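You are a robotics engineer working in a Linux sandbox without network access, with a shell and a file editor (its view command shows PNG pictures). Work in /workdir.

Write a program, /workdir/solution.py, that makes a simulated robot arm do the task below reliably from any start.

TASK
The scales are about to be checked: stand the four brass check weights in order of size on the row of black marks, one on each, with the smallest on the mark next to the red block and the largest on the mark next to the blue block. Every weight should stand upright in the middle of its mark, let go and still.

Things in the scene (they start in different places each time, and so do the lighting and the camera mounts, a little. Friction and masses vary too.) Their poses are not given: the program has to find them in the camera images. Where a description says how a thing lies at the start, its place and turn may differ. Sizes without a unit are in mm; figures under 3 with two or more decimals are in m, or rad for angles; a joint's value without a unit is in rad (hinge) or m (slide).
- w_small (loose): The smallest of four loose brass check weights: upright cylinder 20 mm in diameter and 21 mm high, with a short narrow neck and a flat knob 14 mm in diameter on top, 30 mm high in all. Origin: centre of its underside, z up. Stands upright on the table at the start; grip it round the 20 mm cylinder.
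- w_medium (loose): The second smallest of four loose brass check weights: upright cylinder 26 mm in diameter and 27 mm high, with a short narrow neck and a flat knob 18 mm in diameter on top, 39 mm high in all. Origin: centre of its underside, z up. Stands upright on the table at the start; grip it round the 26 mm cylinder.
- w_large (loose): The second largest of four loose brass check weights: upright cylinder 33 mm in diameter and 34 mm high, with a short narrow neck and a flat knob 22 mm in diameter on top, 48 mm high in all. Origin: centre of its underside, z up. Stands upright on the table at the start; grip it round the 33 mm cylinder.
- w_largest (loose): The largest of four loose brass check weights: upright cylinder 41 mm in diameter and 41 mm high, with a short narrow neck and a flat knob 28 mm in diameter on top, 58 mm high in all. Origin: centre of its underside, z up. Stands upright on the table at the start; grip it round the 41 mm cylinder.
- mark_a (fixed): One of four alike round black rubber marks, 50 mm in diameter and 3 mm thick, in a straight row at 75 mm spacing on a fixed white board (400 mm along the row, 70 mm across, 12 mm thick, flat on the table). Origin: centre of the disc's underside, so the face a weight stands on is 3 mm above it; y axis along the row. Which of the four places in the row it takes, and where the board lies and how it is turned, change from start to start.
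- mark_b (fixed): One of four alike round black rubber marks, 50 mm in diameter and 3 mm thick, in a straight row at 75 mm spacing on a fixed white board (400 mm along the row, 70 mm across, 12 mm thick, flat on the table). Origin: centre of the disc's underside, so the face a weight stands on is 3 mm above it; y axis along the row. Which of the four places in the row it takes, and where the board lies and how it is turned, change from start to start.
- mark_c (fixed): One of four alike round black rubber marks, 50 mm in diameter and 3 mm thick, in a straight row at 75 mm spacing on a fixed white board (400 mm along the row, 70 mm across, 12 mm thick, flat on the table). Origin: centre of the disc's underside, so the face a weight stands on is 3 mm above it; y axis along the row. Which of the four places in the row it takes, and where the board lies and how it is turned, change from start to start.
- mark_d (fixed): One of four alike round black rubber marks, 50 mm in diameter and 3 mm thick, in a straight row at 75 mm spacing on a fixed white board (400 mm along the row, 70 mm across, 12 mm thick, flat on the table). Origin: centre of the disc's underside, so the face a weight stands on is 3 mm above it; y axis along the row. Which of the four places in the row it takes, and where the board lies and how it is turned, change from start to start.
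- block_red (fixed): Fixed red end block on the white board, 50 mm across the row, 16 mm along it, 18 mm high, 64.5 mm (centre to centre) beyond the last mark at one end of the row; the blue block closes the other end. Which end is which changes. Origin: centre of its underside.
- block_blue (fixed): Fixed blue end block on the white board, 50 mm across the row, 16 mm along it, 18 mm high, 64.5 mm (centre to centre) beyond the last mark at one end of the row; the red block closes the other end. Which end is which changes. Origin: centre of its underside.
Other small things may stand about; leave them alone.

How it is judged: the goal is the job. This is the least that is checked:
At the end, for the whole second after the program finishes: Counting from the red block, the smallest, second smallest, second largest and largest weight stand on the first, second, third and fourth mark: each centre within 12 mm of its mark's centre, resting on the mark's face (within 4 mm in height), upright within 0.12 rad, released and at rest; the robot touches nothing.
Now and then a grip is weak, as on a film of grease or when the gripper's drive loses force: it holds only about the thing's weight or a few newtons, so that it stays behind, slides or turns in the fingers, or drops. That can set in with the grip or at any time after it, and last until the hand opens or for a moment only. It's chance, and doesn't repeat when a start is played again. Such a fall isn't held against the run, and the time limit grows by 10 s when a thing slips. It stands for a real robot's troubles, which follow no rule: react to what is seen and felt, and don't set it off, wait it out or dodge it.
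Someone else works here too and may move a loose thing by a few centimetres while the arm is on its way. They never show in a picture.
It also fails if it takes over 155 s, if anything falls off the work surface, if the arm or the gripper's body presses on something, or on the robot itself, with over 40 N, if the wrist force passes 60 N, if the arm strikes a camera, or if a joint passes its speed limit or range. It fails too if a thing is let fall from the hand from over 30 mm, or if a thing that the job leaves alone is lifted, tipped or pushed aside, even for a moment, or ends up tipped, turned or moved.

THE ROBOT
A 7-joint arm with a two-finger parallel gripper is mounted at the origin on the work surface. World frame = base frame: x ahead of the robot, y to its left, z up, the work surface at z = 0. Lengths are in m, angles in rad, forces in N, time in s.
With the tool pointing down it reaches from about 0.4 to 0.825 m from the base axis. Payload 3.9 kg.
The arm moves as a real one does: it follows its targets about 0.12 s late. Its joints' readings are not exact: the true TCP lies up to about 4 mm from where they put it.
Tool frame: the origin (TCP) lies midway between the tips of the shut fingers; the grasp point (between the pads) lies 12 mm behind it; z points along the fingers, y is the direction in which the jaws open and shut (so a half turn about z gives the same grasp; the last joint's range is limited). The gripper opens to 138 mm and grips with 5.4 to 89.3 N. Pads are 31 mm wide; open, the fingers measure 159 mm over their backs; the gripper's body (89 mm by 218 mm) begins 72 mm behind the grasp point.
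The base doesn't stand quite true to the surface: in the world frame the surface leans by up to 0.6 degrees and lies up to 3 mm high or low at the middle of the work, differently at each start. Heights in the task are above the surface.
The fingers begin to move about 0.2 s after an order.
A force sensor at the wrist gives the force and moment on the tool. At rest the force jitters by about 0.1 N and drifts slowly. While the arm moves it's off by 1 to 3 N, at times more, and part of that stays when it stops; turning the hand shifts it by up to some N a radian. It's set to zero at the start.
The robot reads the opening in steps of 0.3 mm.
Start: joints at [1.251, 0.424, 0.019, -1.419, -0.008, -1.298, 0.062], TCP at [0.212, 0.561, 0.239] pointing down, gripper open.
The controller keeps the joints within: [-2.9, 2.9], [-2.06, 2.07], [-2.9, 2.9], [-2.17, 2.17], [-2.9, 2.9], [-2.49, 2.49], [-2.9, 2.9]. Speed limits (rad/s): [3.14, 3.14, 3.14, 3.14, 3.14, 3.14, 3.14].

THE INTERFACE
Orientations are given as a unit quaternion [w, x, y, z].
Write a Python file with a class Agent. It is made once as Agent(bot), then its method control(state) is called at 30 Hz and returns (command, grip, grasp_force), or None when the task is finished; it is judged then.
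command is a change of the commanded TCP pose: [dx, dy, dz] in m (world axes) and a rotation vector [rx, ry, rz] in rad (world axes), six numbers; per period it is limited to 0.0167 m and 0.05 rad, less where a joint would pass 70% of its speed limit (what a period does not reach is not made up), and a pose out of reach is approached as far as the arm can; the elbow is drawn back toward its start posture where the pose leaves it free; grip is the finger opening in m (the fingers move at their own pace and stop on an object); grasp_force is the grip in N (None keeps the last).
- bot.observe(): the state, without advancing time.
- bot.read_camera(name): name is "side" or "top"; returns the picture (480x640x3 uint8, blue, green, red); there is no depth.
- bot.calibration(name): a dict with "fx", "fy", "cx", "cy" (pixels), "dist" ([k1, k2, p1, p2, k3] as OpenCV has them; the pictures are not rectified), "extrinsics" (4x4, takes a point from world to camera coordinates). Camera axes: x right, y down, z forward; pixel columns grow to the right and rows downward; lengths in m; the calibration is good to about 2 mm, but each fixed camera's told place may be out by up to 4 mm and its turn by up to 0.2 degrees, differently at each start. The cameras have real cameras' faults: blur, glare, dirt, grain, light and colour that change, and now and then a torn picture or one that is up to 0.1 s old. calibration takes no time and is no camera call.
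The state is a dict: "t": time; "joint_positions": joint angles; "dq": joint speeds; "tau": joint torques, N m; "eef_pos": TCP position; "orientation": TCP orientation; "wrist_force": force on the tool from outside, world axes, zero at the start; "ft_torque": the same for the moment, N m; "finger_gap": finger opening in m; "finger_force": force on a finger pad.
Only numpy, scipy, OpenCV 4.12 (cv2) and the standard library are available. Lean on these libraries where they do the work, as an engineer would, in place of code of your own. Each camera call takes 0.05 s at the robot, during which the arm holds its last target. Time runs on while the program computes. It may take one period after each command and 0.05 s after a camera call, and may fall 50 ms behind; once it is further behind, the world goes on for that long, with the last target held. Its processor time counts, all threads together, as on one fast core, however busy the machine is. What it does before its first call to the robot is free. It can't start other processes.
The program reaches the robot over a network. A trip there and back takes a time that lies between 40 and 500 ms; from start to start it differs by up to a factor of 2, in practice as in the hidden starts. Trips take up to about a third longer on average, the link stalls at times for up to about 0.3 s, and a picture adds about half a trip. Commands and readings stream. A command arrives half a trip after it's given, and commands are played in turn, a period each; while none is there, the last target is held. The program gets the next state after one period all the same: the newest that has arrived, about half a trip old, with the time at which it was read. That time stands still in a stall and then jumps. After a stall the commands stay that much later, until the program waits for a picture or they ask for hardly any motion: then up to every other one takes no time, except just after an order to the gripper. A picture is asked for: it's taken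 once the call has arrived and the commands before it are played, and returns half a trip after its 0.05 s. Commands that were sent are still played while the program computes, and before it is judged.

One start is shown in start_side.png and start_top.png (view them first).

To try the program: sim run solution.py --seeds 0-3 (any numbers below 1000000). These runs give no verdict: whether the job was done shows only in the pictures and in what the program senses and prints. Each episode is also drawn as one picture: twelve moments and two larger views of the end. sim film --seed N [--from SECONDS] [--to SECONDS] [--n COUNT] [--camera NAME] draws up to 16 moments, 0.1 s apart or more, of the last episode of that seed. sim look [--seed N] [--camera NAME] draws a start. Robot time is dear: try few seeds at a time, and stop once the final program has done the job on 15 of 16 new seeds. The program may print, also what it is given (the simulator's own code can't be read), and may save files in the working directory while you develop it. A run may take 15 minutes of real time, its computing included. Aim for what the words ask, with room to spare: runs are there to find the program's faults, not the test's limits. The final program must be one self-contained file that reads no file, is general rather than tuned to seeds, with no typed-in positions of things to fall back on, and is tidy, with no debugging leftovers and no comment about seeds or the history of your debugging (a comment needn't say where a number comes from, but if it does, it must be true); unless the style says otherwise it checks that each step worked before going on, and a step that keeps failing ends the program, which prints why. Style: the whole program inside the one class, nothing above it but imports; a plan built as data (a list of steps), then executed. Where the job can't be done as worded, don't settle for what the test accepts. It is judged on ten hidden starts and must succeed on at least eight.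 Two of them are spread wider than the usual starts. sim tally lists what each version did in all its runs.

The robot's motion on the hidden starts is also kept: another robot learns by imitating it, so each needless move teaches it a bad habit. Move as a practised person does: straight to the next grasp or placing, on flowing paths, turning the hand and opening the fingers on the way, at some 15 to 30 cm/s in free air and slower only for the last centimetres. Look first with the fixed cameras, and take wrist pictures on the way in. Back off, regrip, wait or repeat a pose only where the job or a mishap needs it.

View /workdir/start_side.png

View /workdir/start_top.png

```bash
cd /workdir; ls -la; sim --help; sim run --help; sim look --help; sim film --help; nproc; python3 -V
```

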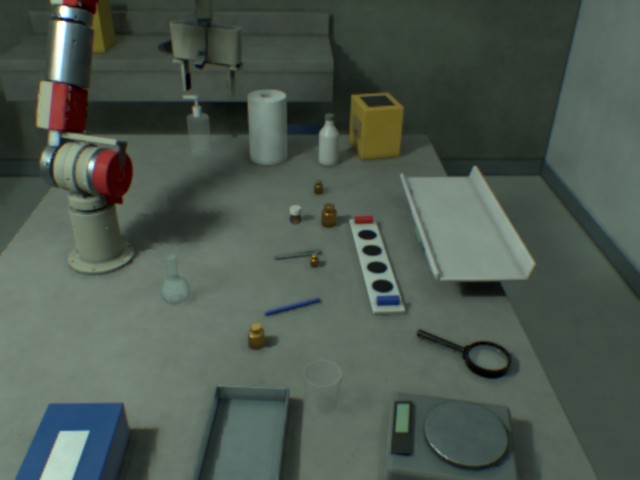

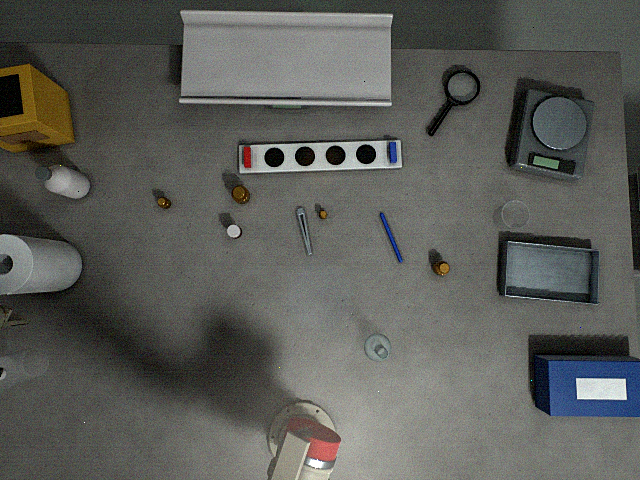

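```text
total 916
drwxr-xr-x  3 agent agent   4096 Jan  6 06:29 .
drwxr-xr-x 23 root  root    4096 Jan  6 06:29 ..
drwxr-xr-x  2 agent agent   4096 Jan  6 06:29 pics
-rw-r--r--  1 agent agent 284048 Jan  1  1970 start_side.png
-rw-r--r--  1 agent agent 637923 Jan  1  1970 start_top.png
usage: sim [-h] {run,look,film,tally} ...

positional arguments:
  {run,look,film,tally}

options:
  -h, --help            show this help message and exit
usage: sim run [-h] [--seeds SEEDS] [--film] program

positional arguments:
  program

options:
  -h, --help     show this help message and exit
  --seeds SEEDS
  --film
usage: sim look [-h] [--seed SEED] [--camera CAMERA]

options:
  -h, --help       show this help message and exit
  --seed SEED
  --camera CAMERA
usage: sim film [-h] [--seed SEED] [--from START] [--to STOP] [--n N]
                [--camera CAMERA]

options:
  -h, --help       show this help message and exit
  --seed SEED
  --from START
  --to STOP
  --n N
  --camera CAMERA
4
Python 3.13.15
```

```bash
cd /workdir; for s in 1 2 3 4 5 6; do sim look --seed $s; done; ls -la pics; sim tally
cat > probe.py <<'E'
import numpy as np, cv2, time
class Agent:
    def __init__(s,bot):
        s.bot=bot; s.n=0
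        np.set_printoptions(precision=5,suppress=True,linewidth=200)
        for c in('side','top'): print(c,bot.calibration(c))
        print(bot.observe())
    def control(s,st):
        s.n+=1
        if s.n==1:
            for i in range(3):
                for c in('side','top'):
                    im=s.bot.read_camera(c); cv2.imwrite(f'probe_{c}{i}.png',im); print(s.bot.observe()['t'])
        print(st['t'],st['eef_pos'],st['finger_gap'])
        if s.n>5: return None
        return np.zeros(6),0.138,20
E
sim run probe.py --seeds 0
```

```text
picture: /workdir/pics/look_1.png
picture: /workdir/pics/look_2.png
picture: /workdir/pics/look_3.png
picture: /workdir/pics/look_4.png
picture: /workdir/pics/look_5.png
picture: /workdir/pics/look_6.png
total 1828
drwxr-xr-x 2 agent agent   4096 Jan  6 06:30 .
drwxr-xr-x 3 agent agent   4096 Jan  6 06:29 ..
-rw-r--r-- 1 agent agent 285507 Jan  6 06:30 look_1.png
-rw-r--r-- 1 agent agent 284316 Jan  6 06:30 look_2.png
-rw-r--r-- 1 agent agent 287758 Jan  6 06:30 look_3.png
-rw-r--r-- 1 agent agent 359023 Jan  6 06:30 look_4.png
-rw-r--r-- 1 agent agent 336538 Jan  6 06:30 look_5.png
-rw-r--r-- 1 agent agent 296580 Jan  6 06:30 look_6.png
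no runs yet
seed 0: ran (3.54 s)
  peaks (forces smoothed over 0.04 s; joint_speed as a share of its limit): {'wrist_N': 0.03, 'joint_speed': 0.0}
  printed:
    side {'fx': 608.2933333333333, 'fy': 607.6533333333333, 'cx': 315.44666666666666, 'cy': 242.64666666666668, 'dist': array([0., 0., 0., 0., 0.]), 'extrinsics': array([[ 0.9991 , -0.04147,  0.00891, -0.51312],
           [-0.01362, -0.51253, -0.85856,  0.032  ],
           [ 0.04017,  0.85767, -0.51264,  1.48728],
           [ 0.     ,  0.     ,  0.     ,  1.     ]])}
    top {'fx': 489.59, 'fy': 489.59, 'cx': 316.41, 'cy': 217.19, 'dist': array([0., 0., 0., 0., 0.]), 'extrinsics': array([[-0.00592, -0.99998, -0.00341, -0.02563],
           [-0.99332,  0.00627, -0.11522,  0.51085],
           [ 0.11524,  0.00271, -0.99333,  1.12587],
           [ 0.     ,  0.     ,  0.     ,  1.     ]])}
    {'t': 0.0, 'joint_positions': array([ 1.25422,  0.42432,  0.02613, -1.41977, -0.00506, -1.29406,  0.06099]), 'dq': array([-0.00041, -0.00088, -0.00049,  0.00098, -0.00044,  0.00147,  0.00021]), 'tau': array([ -0.77076, -42.54911,  -0.98399,  19.36902,  -1.0086 ,  -0.09997,   0.0203 ]), 'eef_pos': array([0.20637, 0.56496, 0.23804]), 'orientation': array([-0.00342,  0.8201 ,  0.5722 , -0.00043]), 'wrist_force': array([0., 0., 0.]), 'ft_torque': array([-0.00315, -0.00203, -0.00473]), 'finger_force': 0.0, 'finger_gap': 0.137432}
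    0.2417
    0.575
    0.9
    1.225
    1.5583
    1.8833
    0.0 [0.20637 0.56496 0.23804] 0.137432
    1.9167 [0.20642 0.56507 0.23817] 0.137432
    1.95 [0.20641 0.56507 0.23817] 0.137432
    1.9833 [0.20641 0.56507 0.23817] 0.137432
    2.0167 [0.20642 0.56507 0.23817] 0.137432
    2.05 [0.20642 0.56506 0.23817] 0.137432
seed 0 drawn, picture: /workdir/pics/film_1_0.png
1 run
```

```bash
cd /workdir; for s in 1 2 3 4 5 6 7 8; do sim look --seed $s --camera top; cp pics/look_$s*.png /tmp/ ; done; ls pics; python3 -c "
import cv2;print(cv2.imread('pics/look_1.png').shape)"
```

View /workdir/pics/film_1_0.png

```text
picture: /workdir/pics/look_7.png
picture: /workdir/pics/look_8.png
picture: /workdir/pics/look_9.png
picture: /workdir/pics/look_10.png
picture: /workdir/pics/look_11.png
picture: /workdir/pics/look_12.png
picture: /workdir/pics/look_13.png
picture: /workdir/pics/look_14.png
film_1_0.png
look_1.png
look_10.png
look_11.png
look_12.png
look_13.png
look_14.png
look_2.png
look_3.png
look_4.png
look_5.png
look_6.png
look_7.png
look_8.png
look_9.png
(480, 640, 3)
```

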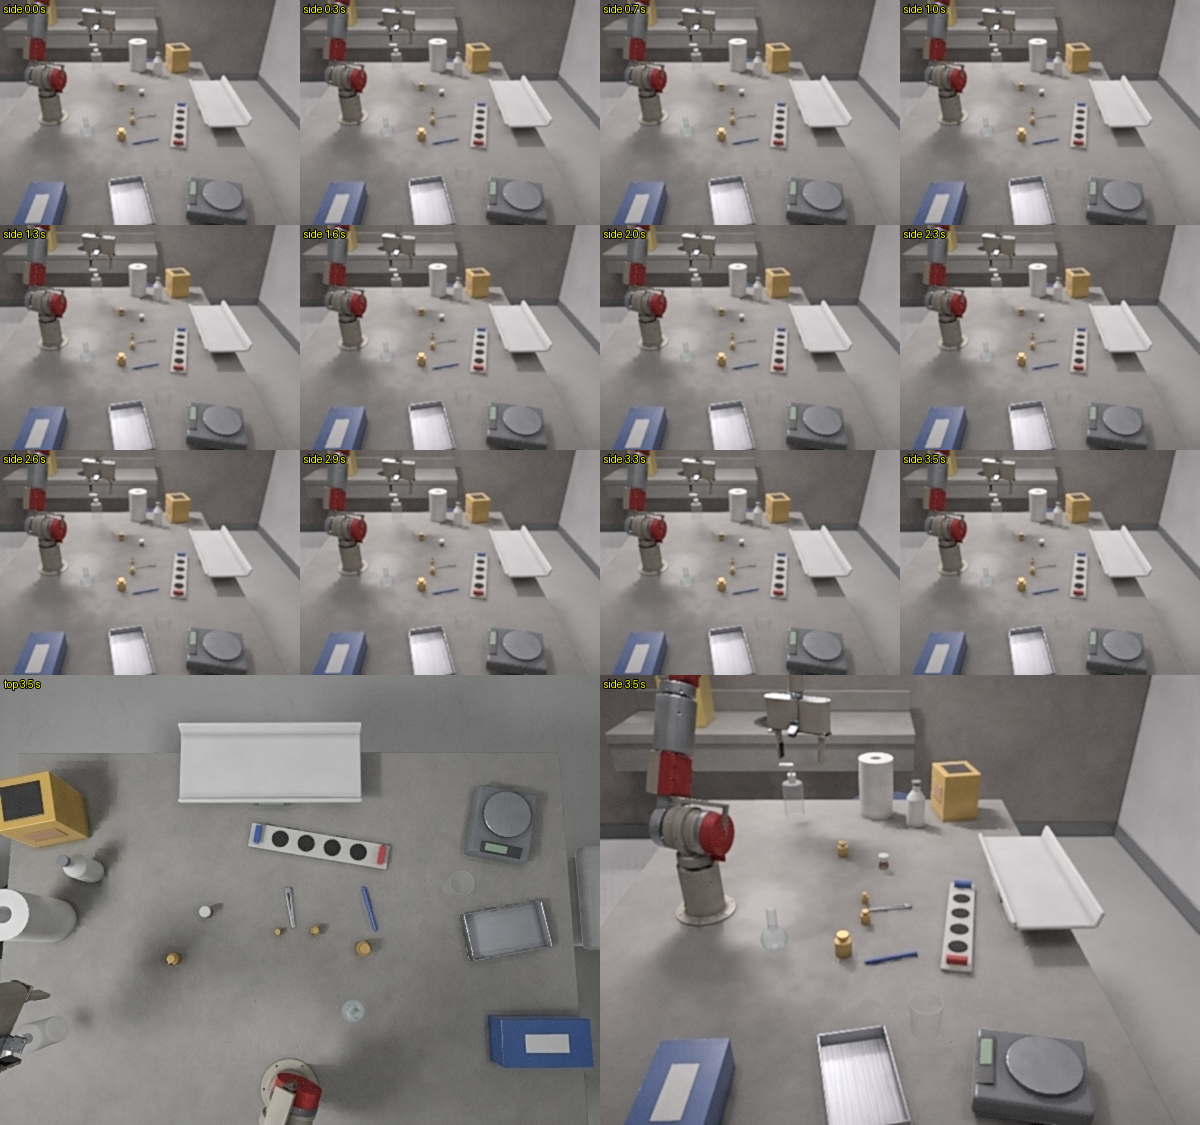

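```bash
cd /workdir; python3 -c "
import cv2,numpy as np
a=[cv2.imread(f'pics/look_{i}.png') for i in range(7,13)]
cv2.imwrite('m_top.png',np.vstack([np.hstack(a[:3]),np.hstack(a[3:])]))
a=[cv2.imread(f'pics/look_{i}.png') for i in range(1,7)]
cv2.imwrite('m_side.png',np.vstack([np.hstack(a[:3]),np.hstack(a[3:])]))
a=cv2.imread('probe_top0.png')[130:330,150:450];b=cv2.imread('probe_side0.png')[150:350,170:470]
cv2.imwrite('z.png',cv2.resize(np.vstack([a,b]),None,fx=4,fy=4,interpolation=cv2.INTER_CUBIC))
"
```

View /workdir/m_top.png

View /workdir/m_side.png

View /workdir/z.png

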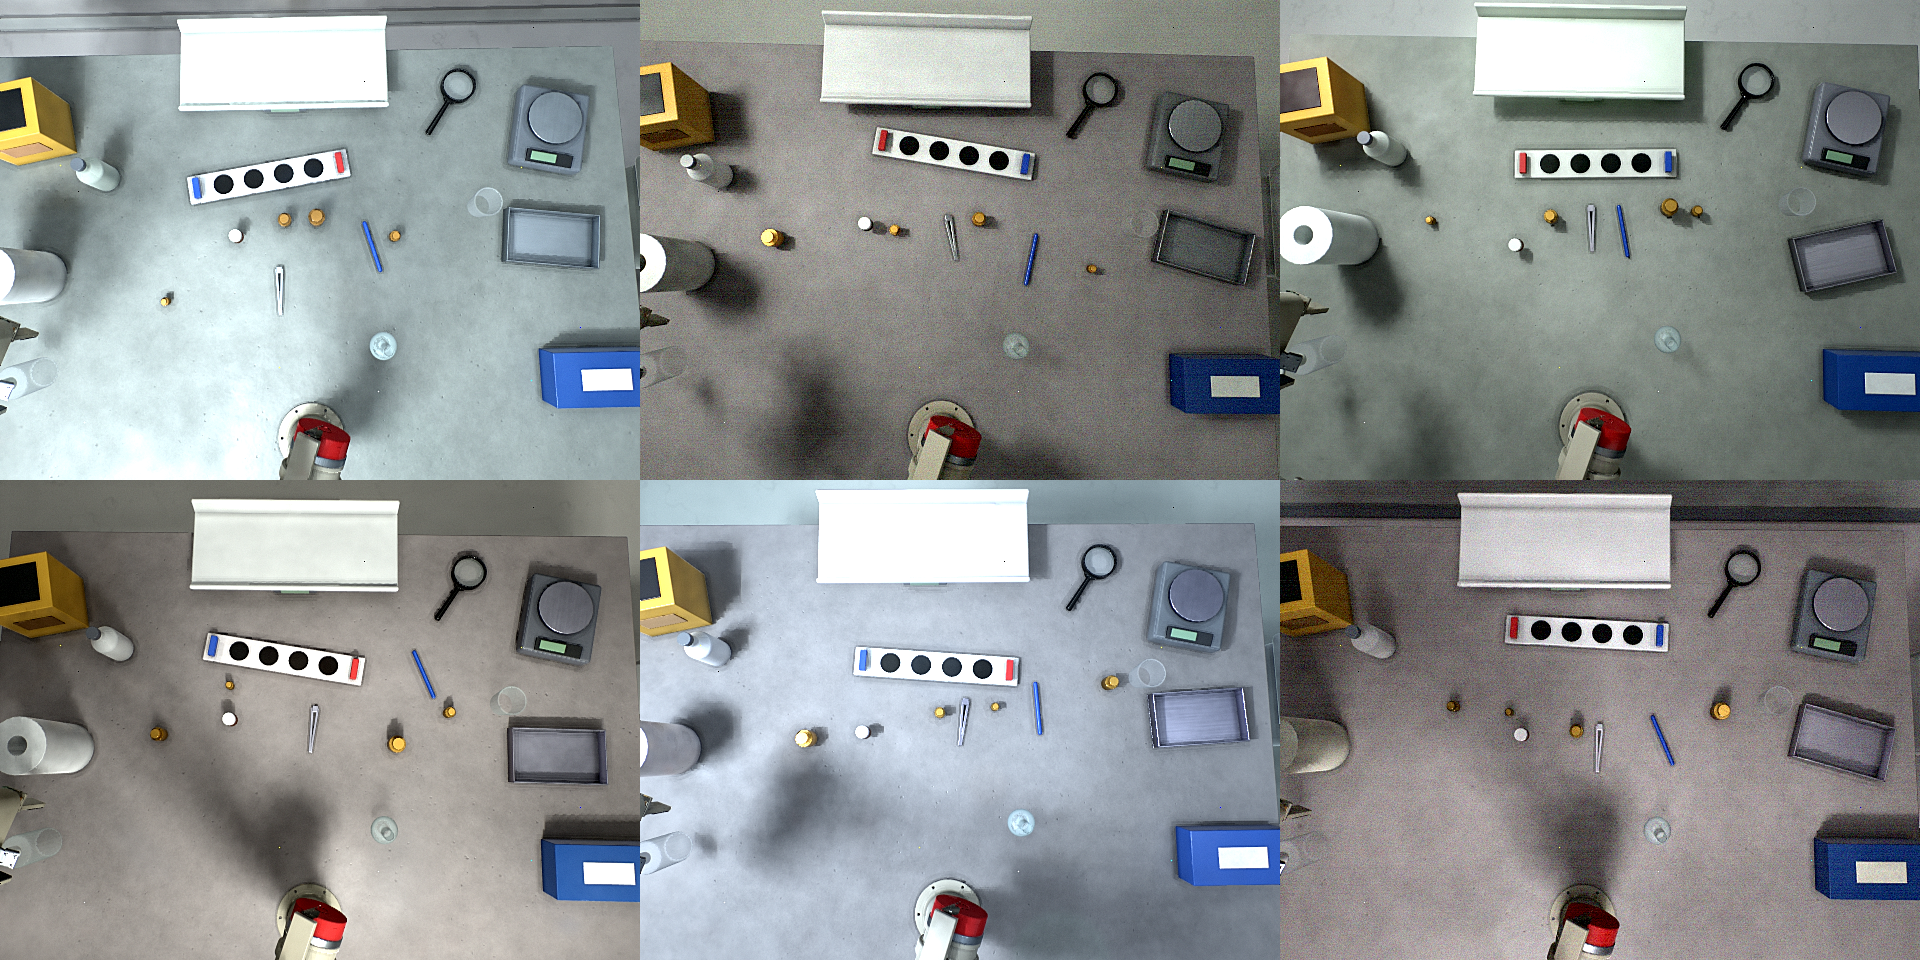

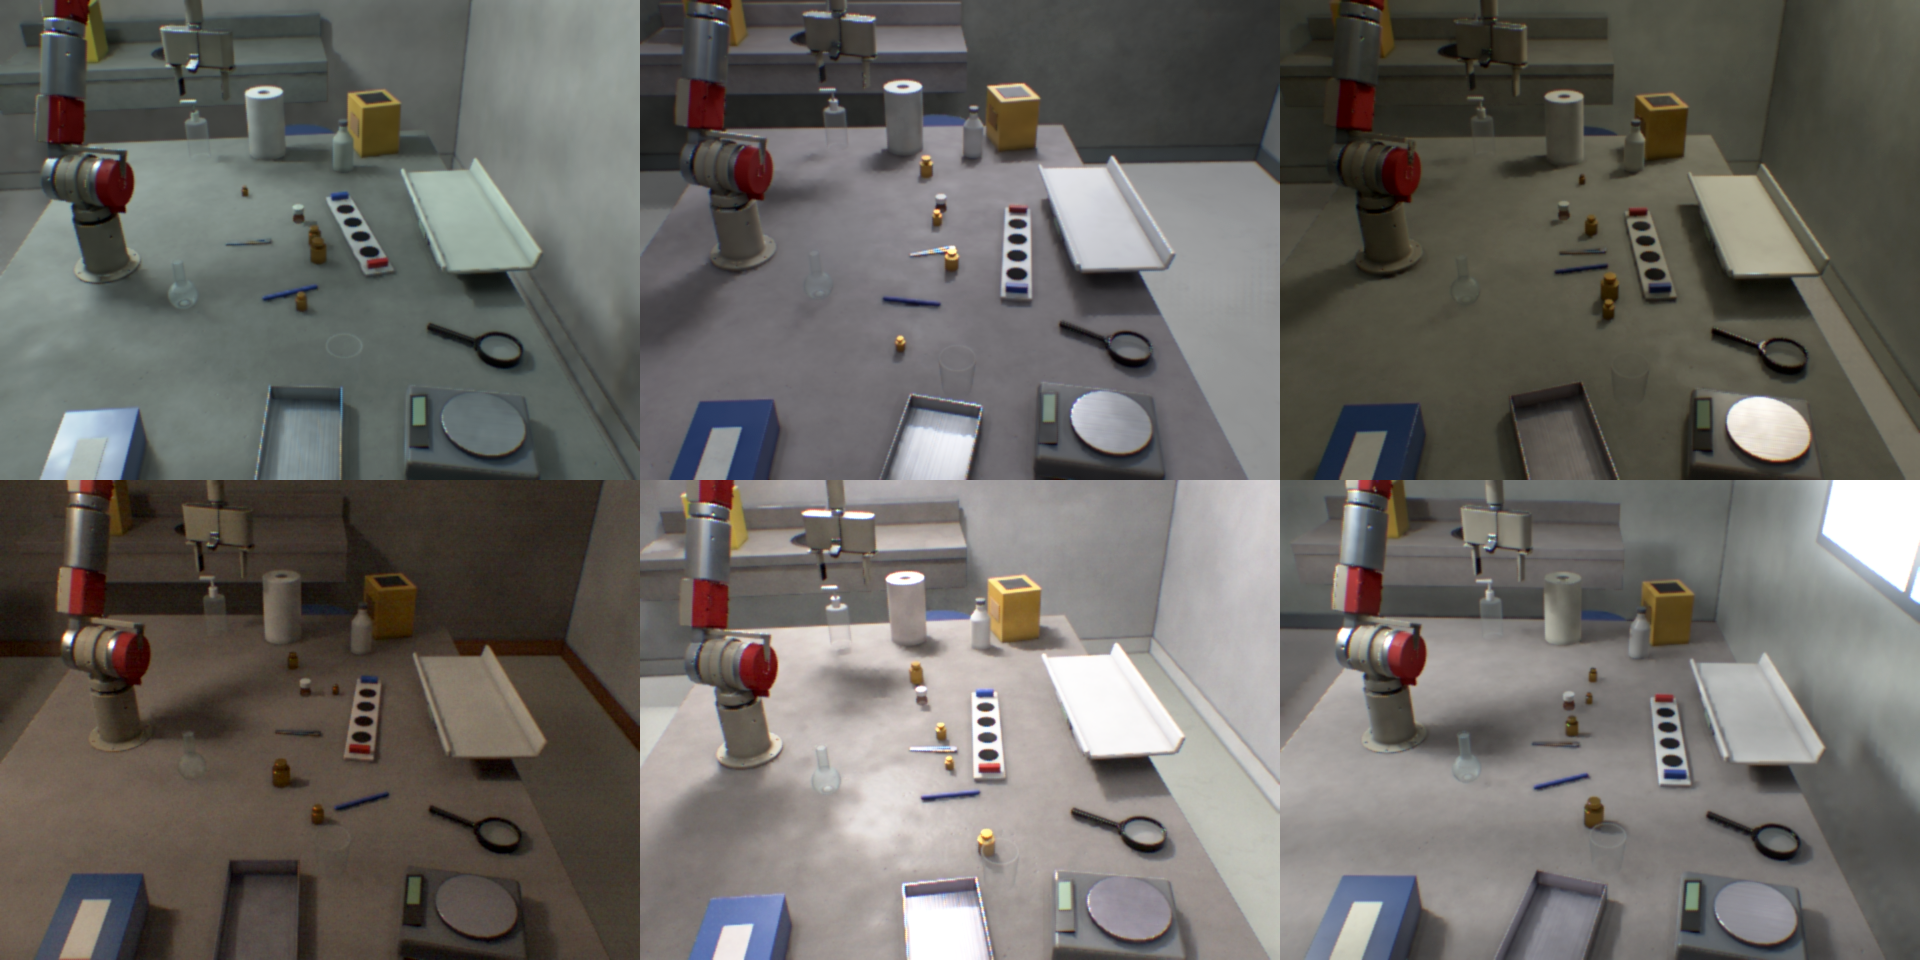

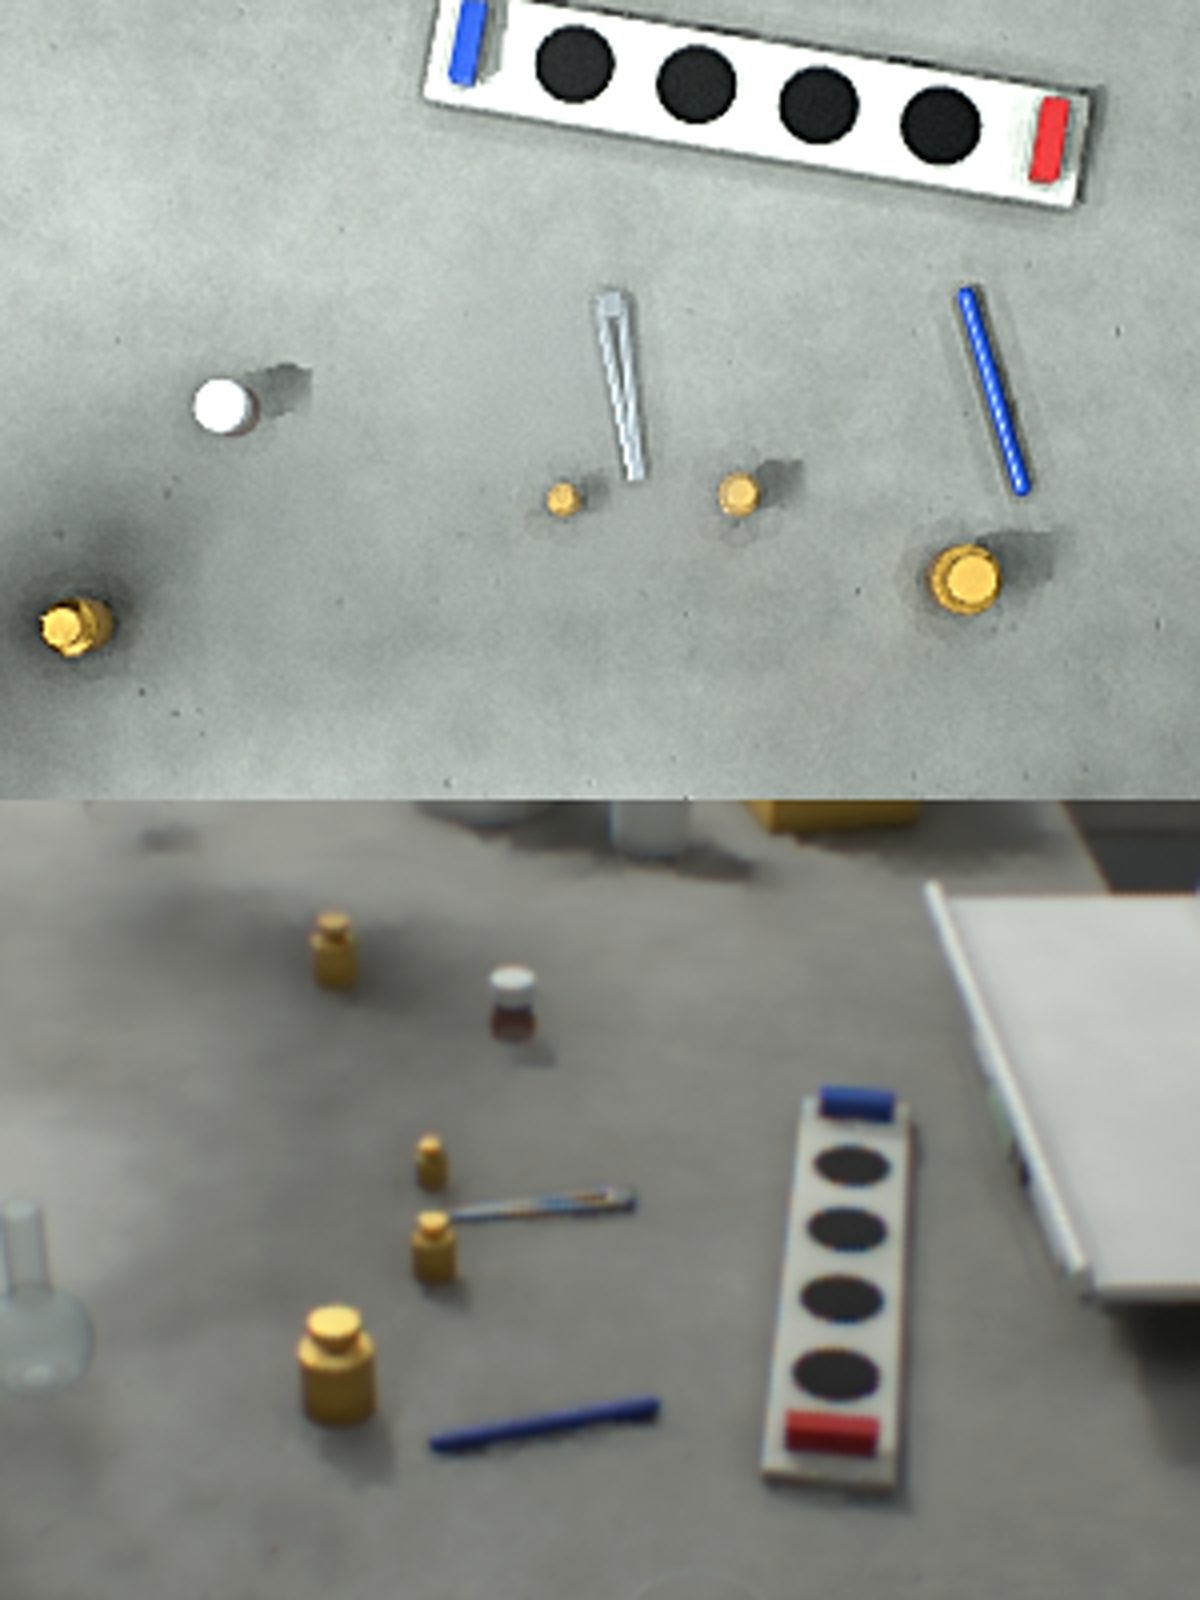

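```bash
cd /workdir; mkdir -p dev/looks; for s in $(seq 1 24); do for c in top side; do p=$(sim look --seed $s --camera $c | awk '{print $2}'); mv $p dev/looks/${c}_$s.png; done; done
cat > dev/feat.py <<'E'
import cv2,numpy as np
def norm(im):
    sm=cv2.resize(im,None,fx=.25,fy=.25,interpolation=cv2.INTER_AREA)
    bg=cv2.resize(cv2.medianBlur(sm,21),(640,480)).astype(np.float32)+4
    f=cv2.GaussianBlur(im.astype(np.float32),(0,0),.6)+4
    return f/bg
def brass(n):
    b,g,r=cv2.split(n)
    y=(np.minimum(r, 1.0*g+0.25*(r-g))-b)/(np.maximum(r,g)+0.15)
    return y
for c,(y0,y1,x0,x1) in (('top',(130,330,120,520)),('side',(150,380,190,420))):
    T=[]
    for s in range(1,13):
        im=cv2.imread(f'dev/looks/{c}_{s}.png'); n=norm(im)
        a=np.clip(n*110,0,255).astype(np.uint8)[y0:y1,x0:x1]
        b=cv2.cvtColor(np.clip(brass(n)*500,0,255).astype(np.uint8),cv2.COLOR_GRAY2BGR)[y0:y1,x0:x1]
        T.append(np.hstack([a,b]))
    k=2 if c=='top' else 4
    cv2.imwrite(f'dev/f_{c}.png',cv2.resize(np.vstack([np.hstack(T[i:i+k]) for i in range(0,12,k)]),None,fx=1.2,fy=1.2))
E
python3 dev/feat.py
```

View /workdir/dev/f_top.png

View /workdir/dev/f_side.png

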